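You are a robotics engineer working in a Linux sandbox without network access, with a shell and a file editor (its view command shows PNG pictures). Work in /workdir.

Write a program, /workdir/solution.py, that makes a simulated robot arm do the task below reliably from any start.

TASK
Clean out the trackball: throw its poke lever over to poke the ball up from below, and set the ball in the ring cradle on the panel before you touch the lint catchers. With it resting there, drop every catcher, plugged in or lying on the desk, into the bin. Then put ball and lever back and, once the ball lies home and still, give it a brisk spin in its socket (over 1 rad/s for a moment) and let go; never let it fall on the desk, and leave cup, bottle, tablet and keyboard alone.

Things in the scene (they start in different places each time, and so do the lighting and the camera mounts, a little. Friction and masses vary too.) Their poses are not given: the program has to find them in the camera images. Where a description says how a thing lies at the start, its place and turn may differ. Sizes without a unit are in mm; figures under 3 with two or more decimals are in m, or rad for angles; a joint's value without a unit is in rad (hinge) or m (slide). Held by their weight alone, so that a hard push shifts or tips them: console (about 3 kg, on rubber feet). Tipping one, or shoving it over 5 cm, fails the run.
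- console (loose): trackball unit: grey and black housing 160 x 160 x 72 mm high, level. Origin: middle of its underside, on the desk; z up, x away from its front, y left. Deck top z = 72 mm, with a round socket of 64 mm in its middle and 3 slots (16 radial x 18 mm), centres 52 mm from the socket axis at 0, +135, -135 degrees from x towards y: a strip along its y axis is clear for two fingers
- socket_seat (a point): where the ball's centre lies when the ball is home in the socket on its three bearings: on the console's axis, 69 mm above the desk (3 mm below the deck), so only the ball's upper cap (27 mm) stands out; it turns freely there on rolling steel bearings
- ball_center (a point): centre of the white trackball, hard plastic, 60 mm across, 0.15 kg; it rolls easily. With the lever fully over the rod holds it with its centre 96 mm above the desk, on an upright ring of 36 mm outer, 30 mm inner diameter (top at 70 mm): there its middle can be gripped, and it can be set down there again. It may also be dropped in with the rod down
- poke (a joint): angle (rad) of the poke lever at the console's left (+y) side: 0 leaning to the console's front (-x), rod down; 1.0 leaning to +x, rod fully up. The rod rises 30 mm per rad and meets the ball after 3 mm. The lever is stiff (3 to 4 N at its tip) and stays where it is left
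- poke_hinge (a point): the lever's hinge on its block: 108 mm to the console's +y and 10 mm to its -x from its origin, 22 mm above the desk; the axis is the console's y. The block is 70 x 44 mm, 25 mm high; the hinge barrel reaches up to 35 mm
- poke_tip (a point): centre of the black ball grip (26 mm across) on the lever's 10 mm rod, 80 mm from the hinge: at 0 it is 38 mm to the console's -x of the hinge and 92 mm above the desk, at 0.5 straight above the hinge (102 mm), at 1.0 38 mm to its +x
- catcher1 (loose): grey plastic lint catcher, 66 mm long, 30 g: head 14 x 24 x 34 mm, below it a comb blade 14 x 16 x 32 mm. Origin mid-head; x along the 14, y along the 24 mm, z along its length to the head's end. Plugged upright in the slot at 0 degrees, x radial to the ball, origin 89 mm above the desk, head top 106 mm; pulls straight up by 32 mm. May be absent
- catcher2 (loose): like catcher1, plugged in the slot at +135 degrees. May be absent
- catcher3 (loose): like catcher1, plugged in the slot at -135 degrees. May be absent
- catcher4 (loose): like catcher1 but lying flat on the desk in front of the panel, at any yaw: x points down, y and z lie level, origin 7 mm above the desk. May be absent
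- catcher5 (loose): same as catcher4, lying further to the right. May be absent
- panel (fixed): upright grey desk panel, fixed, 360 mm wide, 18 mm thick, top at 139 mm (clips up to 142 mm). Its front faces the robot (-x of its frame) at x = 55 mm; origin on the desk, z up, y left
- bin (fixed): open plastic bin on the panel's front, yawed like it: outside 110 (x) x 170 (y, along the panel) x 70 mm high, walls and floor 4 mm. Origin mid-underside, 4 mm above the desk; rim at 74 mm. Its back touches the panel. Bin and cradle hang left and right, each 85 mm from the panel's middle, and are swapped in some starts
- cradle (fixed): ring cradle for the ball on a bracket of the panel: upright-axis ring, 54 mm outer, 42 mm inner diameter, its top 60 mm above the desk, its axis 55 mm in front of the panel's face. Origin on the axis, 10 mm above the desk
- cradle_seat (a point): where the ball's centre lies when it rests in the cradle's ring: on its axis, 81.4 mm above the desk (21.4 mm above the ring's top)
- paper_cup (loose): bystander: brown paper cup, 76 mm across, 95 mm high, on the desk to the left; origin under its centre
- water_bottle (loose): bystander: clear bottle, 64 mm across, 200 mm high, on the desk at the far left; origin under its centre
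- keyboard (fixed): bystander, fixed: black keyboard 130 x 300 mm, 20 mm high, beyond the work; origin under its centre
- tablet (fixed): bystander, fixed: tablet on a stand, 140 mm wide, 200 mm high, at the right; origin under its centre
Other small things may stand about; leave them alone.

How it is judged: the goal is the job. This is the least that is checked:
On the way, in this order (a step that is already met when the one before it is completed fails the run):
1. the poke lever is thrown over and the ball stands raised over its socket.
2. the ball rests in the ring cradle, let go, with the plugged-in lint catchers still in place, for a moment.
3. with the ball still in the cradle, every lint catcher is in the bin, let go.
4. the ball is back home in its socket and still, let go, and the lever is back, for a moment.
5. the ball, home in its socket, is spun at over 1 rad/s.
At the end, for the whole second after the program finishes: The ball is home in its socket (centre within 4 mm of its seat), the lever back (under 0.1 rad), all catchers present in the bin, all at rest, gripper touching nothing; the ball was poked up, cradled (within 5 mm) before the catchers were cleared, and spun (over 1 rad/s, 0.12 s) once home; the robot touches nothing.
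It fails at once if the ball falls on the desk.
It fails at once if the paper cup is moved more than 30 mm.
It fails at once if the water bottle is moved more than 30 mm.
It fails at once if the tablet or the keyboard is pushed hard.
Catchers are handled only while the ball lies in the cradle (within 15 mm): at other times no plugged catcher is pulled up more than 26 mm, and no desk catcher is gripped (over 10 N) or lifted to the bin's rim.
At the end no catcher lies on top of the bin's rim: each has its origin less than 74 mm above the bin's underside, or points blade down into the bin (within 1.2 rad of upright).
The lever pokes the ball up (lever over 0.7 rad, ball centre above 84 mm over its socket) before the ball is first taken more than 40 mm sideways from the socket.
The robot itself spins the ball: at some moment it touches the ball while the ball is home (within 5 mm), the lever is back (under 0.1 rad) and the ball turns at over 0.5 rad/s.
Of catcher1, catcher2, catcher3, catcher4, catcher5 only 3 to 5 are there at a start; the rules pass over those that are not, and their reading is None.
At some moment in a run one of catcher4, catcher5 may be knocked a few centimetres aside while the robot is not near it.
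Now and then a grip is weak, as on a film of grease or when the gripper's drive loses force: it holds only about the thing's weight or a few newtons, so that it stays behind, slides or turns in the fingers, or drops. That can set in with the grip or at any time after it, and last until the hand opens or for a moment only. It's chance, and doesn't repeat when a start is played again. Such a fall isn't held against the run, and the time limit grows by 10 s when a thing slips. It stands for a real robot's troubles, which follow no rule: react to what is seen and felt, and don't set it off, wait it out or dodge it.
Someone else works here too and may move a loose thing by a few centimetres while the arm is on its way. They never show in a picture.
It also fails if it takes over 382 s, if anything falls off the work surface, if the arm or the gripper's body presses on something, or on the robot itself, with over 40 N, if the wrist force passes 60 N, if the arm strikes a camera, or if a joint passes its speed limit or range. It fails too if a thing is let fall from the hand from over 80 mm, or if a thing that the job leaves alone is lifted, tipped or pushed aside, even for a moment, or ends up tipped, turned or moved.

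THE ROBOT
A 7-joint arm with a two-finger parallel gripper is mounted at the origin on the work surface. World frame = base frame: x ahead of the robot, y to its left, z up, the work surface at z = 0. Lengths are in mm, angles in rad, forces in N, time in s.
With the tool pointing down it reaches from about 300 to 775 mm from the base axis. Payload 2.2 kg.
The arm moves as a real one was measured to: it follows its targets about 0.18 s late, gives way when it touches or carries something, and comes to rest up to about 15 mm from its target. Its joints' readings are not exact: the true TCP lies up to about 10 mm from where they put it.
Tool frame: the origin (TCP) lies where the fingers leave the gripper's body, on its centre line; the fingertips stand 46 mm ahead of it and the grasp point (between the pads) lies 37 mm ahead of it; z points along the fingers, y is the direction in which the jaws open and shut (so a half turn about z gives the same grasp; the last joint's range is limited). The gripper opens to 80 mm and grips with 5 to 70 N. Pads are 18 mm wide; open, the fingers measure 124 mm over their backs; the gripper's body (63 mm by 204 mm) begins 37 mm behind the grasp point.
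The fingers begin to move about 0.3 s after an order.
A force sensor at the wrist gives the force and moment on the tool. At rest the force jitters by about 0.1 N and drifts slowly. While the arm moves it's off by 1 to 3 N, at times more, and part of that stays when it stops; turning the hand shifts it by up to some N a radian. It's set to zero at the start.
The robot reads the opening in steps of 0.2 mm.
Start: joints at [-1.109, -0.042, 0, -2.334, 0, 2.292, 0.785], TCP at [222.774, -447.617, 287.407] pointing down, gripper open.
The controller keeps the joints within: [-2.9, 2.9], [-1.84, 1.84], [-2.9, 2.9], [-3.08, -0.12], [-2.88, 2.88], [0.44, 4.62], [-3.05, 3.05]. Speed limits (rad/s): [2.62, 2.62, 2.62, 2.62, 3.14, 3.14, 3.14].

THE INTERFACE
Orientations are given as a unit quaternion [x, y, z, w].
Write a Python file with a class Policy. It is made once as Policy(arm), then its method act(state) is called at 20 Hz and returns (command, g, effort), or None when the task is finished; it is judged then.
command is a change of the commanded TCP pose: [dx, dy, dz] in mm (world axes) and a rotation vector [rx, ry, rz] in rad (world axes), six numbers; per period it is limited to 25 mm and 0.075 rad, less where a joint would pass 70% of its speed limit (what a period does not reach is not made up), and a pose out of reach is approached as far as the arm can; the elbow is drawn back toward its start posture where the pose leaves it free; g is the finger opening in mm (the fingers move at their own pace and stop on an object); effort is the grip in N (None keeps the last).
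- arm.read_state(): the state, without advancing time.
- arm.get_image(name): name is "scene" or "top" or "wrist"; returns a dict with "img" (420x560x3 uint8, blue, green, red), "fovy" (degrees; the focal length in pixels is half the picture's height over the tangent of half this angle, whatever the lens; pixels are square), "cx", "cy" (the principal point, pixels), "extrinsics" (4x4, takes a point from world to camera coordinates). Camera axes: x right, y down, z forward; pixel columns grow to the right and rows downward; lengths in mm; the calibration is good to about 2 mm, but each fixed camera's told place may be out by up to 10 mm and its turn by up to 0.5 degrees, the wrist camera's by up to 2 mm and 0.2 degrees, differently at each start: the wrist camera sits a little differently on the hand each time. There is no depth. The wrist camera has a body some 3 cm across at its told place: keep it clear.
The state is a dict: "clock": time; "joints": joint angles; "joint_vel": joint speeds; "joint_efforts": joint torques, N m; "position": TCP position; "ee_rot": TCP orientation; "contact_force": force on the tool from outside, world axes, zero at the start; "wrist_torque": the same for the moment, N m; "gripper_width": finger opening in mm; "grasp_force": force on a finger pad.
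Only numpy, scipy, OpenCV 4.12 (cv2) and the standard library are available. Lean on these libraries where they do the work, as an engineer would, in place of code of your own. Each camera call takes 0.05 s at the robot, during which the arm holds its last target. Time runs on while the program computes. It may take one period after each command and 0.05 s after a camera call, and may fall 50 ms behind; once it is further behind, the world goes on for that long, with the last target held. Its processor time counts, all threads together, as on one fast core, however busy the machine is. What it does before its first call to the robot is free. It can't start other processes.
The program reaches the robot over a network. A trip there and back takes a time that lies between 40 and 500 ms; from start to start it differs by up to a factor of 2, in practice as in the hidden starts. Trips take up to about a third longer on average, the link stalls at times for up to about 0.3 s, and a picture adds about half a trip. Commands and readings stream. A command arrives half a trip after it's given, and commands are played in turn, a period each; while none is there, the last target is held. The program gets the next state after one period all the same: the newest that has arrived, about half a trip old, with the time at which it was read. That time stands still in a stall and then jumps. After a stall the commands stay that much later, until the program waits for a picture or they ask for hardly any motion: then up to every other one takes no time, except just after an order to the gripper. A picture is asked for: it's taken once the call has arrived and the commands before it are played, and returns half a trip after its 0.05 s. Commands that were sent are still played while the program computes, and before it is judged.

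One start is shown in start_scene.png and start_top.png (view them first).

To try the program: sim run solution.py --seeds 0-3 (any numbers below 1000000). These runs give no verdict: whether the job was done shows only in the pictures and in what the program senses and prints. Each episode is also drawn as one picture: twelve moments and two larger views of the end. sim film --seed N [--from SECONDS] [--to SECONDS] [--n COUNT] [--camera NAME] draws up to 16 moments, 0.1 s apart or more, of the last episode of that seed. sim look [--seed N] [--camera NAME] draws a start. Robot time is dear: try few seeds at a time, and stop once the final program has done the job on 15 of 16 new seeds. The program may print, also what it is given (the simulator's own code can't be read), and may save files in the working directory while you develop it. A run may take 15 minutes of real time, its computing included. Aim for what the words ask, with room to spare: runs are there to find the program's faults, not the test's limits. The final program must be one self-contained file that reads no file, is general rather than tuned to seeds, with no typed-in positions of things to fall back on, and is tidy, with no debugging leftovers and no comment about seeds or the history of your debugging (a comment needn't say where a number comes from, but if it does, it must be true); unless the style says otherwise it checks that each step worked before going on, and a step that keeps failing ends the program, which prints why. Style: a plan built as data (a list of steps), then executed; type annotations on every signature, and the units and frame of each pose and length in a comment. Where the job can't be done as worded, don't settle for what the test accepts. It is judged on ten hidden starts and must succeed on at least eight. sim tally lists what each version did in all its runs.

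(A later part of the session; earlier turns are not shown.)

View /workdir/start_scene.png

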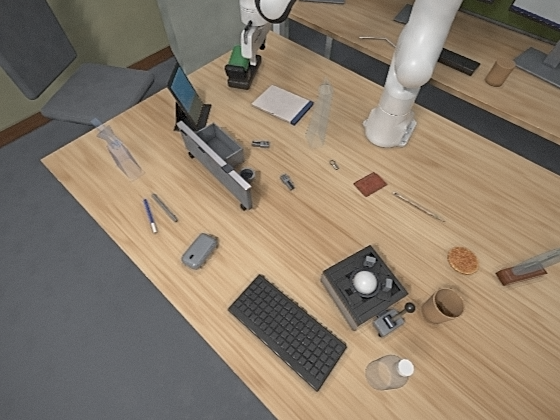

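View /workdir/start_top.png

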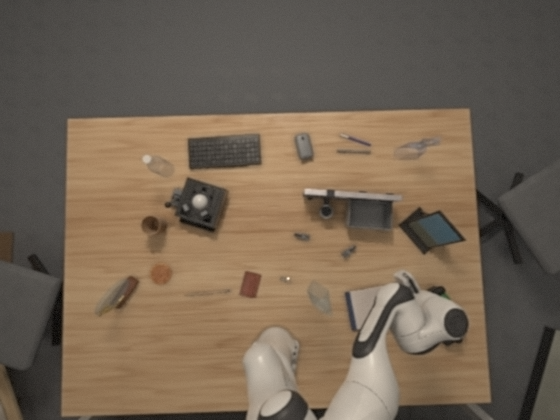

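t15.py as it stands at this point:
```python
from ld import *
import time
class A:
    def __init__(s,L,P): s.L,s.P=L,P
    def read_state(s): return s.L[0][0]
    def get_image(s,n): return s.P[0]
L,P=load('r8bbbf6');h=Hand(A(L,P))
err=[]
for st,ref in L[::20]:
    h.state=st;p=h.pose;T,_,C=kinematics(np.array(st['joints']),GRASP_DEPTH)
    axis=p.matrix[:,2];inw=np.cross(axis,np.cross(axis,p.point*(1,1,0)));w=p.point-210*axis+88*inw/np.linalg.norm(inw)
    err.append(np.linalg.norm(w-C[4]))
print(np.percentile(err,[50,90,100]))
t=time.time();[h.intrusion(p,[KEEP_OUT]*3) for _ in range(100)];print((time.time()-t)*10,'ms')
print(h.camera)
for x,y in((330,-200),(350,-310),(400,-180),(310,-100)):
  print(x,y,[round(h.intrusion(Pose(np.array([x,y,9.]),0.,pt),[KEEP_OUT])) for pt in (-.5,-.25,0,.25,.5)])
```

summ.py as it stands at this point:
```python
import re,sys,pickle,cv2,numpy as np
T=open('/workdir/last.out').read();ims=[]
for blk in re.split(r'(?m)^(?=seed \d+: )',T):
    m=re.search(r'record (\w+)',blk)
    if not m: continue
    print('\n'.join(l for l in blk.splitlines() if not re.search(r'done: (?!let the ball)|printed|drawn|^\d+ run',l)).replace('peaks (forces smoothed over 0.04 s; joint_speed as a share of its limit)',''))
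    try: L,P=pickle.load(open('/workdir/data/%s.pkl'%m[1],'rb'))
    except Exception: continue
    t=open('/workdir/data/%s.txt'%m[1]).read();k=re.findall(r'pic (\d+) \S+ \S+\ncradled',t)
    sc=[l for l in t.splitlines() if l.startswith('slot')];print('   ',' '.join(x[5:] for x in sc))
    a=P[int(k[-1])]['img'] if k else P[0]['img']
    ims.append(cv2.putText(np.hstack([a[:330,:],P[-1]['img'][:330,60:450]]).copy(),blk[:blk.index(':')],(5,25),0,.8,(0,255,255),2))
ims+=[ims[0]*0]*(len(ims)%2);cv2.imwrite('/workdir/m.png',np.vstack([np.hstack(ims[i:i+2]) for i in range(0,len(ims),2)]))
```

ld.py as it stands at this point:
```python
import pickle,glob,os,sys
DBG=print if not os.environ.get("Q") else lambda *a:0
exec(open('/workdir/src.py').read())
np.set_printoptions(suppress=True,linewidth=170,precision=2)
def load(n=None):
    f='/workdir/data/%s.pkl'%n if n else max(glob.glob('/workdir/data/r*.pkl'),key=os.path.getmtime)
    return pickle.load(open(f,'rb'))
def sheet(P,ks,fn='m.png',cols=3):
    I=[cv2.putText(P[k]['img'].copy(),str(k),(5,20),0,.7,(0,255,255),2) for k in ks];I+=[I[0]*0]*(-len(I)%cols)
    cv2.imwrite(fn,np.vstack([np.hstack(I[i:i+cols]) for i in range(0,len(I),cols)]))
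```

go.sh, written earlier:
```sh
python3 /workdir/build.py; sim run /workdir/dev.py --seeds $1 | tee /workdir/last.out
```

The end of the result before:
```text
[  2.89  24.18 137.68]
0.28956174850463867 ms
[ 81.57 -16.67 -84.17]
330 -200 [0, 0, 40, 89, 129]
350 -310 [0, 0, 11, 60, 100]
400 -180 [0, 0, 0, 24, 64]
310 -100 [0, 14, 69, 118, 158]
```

```bash
cd /workdir && cat >> t15.py <<'E'
for n in ['r8bbbf6','r1dcab1','rc9309b','r6f44e3','r2eae55','r225144880']:
  L,P=load(n);e=[]
  for st,ref in L[::5]:
    h.state=st;p=h.pose;T,_,C=kinematics(np.array(st['joints']),GRASP_DEPTH)
    axis=p.matrix[:,2];inw=np.cross(axis,np.cross(axis,p.point*(1,1,0)));w=p.point-210*axis+88*inw/np.linalg.norm(inw)
    if C[4][0]<320 and C[4][2]<330: e.append(w[0]-C[4][0])
  print(n,len(e),np.round(np.percentile(e,[0,50,100])) if e else '')
E
Q=1 python3 t15.py | tail -6; sh go.sh 100-107 >/dev/null; python3 summ.py; sim tally | tail -2
```

View /workdir/m.png

```text
r8bbbf6 73 [-62.  -2.   0.]
r1dcab1 46 [-1. 14. 16.]
rc9309b 47 [-36.  -9.  -0.]
r6f44e3 31 [-7. -2. -1.]
r2eae55 72 [-77.  -3.  -1.]
r225144880 54 [-39. -32. -21.]
seed 100: ran (214.02 s, 3.04 s of it while the program computed)
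  : {'wrist_N': 9.57, 'joint_speed': 0.46}; upsets: ['catcher5 knocked at 8.7 s']
    record r45bbab
     212.1 s  done: let the ball run out
    1.47 0.31 1.58 0.33 0.3 0.31
seed 101: ran (204.41 s, 1.82 s of it while the program computed)
  : {'wrist_N': 13.66, 'joint_speed': 0.52}; upsets: ['catcher4 knocked at 34.5 s']
    record r2311c4
      60.0 s  bin the plugged catchers, try 1: the fingers closed to 24 mm with 7 N
     202.6 s  done: let the ball run out
    1.88 1.87 0.16 1.86 1.85 0.15 0.18 0.17 0.16
seed 102: ran (236.43 s, 2.9 s of it while the program computed)
  : {'wrist_N': 12.97, 'joint_speed': 0.56}; upsets: ['catcher4 was moved 26 mm at 5.2 s', 'catcher5 knocked at 11.5 s']
    record rdc2b7e
      33.5 s  set the ball in the cradle, try 1: the fingers closed to 60 mm with 6 N
     234.6 s  done: let the ball run out
    1.82 1.99 2.01 0.32 0.28 0.23
seed 103: ran (181.31 s, 0.98 s of it while the program computed)
  : {'wrist_N': 8.11, 'joint_speed': 0.54}
    record r79307a
     179.5 s  done: let the ball run out
    1.61 1.68 1.63 0.31 0.29 0.32
seed 104: ran (229.87 s, 2.84 s of it while the program computed)
  : {'wrist_N': 10.81, 'joint_speed': 0.52}; upsets: ['catcher4 knocked at 31.0 s']
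    record rd5b399
     227.9 s  done: let the ball run out
    1.97 2.15 2.23 0.28 0.22 0.29
seed 105: ran (17.05 s, 1.35 s of it while the program computed)
  : {'wrist_N': 1.47, 'joint_speed': 0.26}; upsets: ['catcher4 was moved 29 mm at 7.4 s']
    record r72b8e4
       9.7 s  poke the ball up, try 1: there is no room for the hand to work the lever
      11.5 s  poke the ball up, try 2: there is no room for the hand to work the lever
      13.4 s  poke the ball up, try 3: there is no room for the hand to work the lever
      15.2 s  poke the ball up, try 4: there is no room for the hand to work the lever
    Giving up: could not poke the ball up in 4 tries.
    
seed 106: ran (244.4 s, 11.12 s of it while the program computed)
  : {'wrist_N': 10.5, 'joint_speed': 0.67}; upsets: ['catcher4 knocked at 48.1 s']
    record r70d60e
     242.6 s  done: let the ball run out
    1.77 1.64 1.71 0.37 0.51 0.42
seed 107: ran (187.55 s, 2.45 s of it while the program computed)
  : {'wrist_N': 8.73, 'joint_speed': 0.57}; upsets: ['catcher5 knocked at 20.1 s']
    record ra904b2
     185.8 s  done: let the ball run out
    1.98 0.34 2.06 0.32 0.31 0.33
version 16, /workdir/dev.py: 8 runs, on seeds 100-107; peak wrist force 14 N, highest fall 38 mm, largest shift of a thing to be left alone 0 mm
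The program as it stands hasn't run.
```

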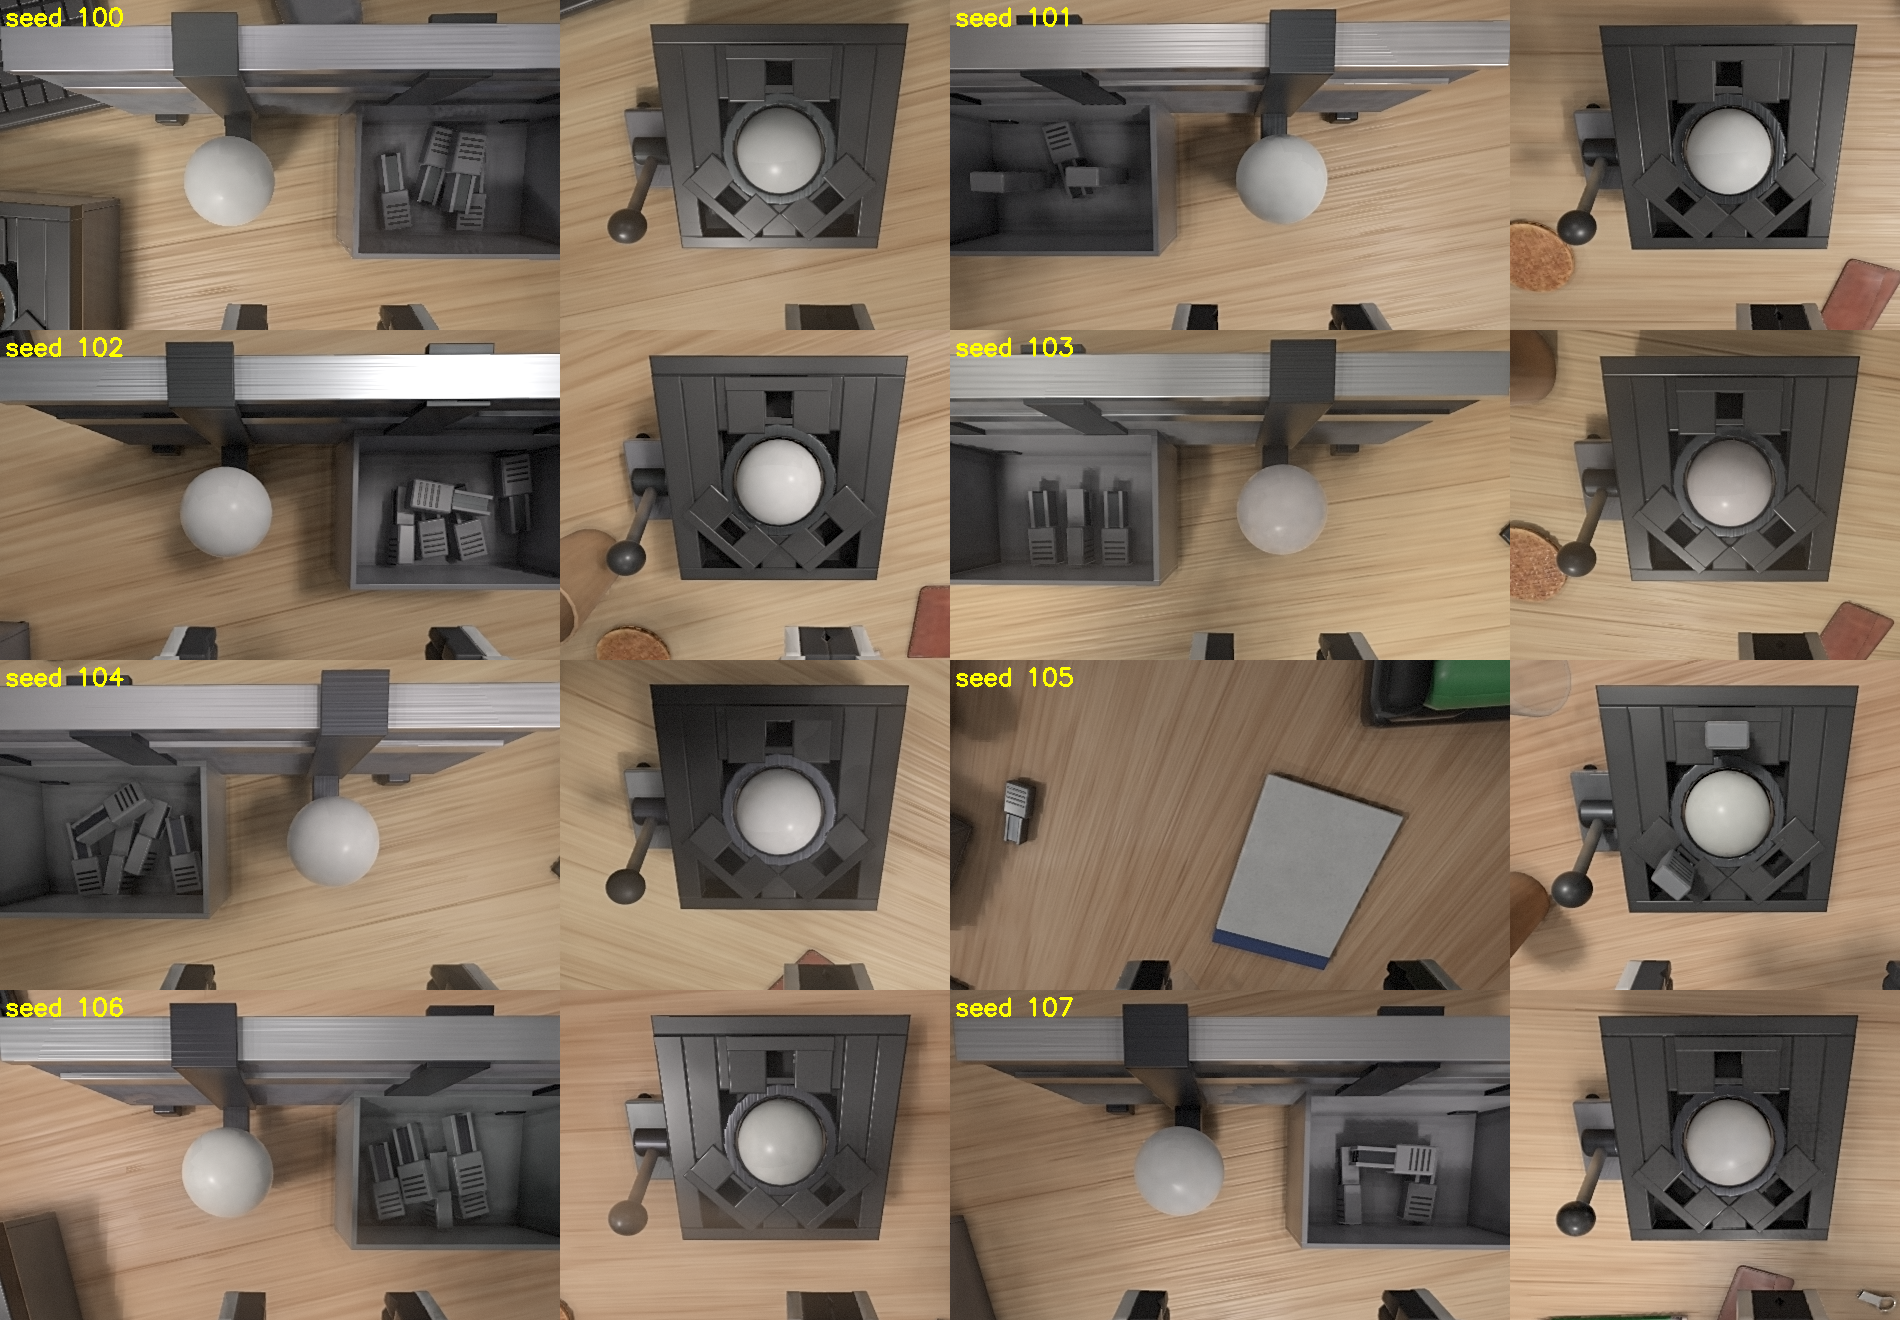

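```bash
cd /workdir && cat data/r72b8e4.txt | cut -c1-250; cat > t16.py <<'E'
from ld import *
L,P=load('r72b8e4')
top=View(P[1]);console = find_console(top, WORK_AREA, np.arange(-1.4, 1.41, 0.07), 0.0, True)
b=find_bottle(top, WORK_AREA, console);c=find_cup(top, WORK_AREA, console);print(console,b,c,console.to_local(b),console.to_local(c))
a=P[1]['img'].copy()
for p in (b,b+200*UP,c,c+95*UP): cv2.circle(a,tuple(top.project(p).round().astype(int)),2,(0,255,0),-1)
cv2.imwrite('m.png',np.hstack([cv2.resize(a[100:310,80:360],None,fx=2,fy=2),P[-1]['img']]))
E
python3 t16.py
```

View /workdir/m.png

```text
pic 0 wrist 0
pic 1 top 0
cup [506. 508.   0.] 0.33
clutter [(array([ 10.,   0., 130.]), array([210., 800., 130.])), (array([ 216., -444.,   60.]), array([176.,  76.,  60.])), (array([ 180., -168.,   60.]), array([40., 40., 60.])), (array([ 449., -597.,   60.]), array([71., 54., 60.]))]
settle 3.6 2 [ 0.2 -2.1  4.3] [-0.003 -0.004 -0.001] [-1.3  0.  -0.2]
pic 2 wrist 3.5
panel Frame(origin=array([ 554., -296.,    0.]), yaw=-0.1749999999999995) Frame(origin=array([ 548.02773261, -324.19269277,    3.81669419]), yaw=np.float64(-0.1375056618608126))
settle 5.7 3 [1.  2.5 6.2] [-0.002 -0.004  0.001] [-1.2  0.  -0.6]
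pic 3 wrist 5.6
panel Frame(origin=array([ 545.27990435, -320.91365316,    3.81669419]), yaw=np.float64(-0.13485522045706036))
   5.7 s  done: find console and panel
settle 9.7 9 [0.1 3.3 3.8] [ 0.01  -0.     0.003] [-0.8 -0.1  0.2]
pic 4 wrist 9.7
console 9.7 [551.4 253.1   3. ] -0.206
   9.7 s  poke the ball up, try 1: there is no room for the hand to work the lever
settle 11.5 3 [1.9 0.3 2.1] [ 0.008  0.002 -0.007] [-0.9 -0.1 -0.1]
pic 5 wrist 11.4
console 11.5 [551.8 252.8   3.2] -0.206
  11.5 s  poke the ball up, try 2: there is no room for the hand to work the lever
settle 13.4 2 [0.8 1.3 2.3] [ 0.003 -0.001  0.   ] [-0.8 -0.1 -0.2]
pic 6 wrist 13.3
console 13.4 [551.7 253.    3.3] -0.206
  13.4 s  poke the ball up, try 3: there is no room for the hand to work the lever
settle 15.2 2 [0.7 0.7 2.3] [ 0.004 -0.001  0.   ] [-0.8  0.  -0. ]
pic 7 wrist 15.1
console 15.2 [551.7 252.8   3.1] -0.207
  15.2 s  poke the ball up, try 4: there is no room for the hand to work the lever
Giving up: could not poke the ball up in 4 tries.
cup [506. 508.   0.] 0.33
Frame(origin=array([554., 272.,   0.]), yaw=-0.20999999999999885) [690. 400.   0.] [506. 508.   0.] [106.33 153.54   0.  ] [-96.14 220.81   0.  ]
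```

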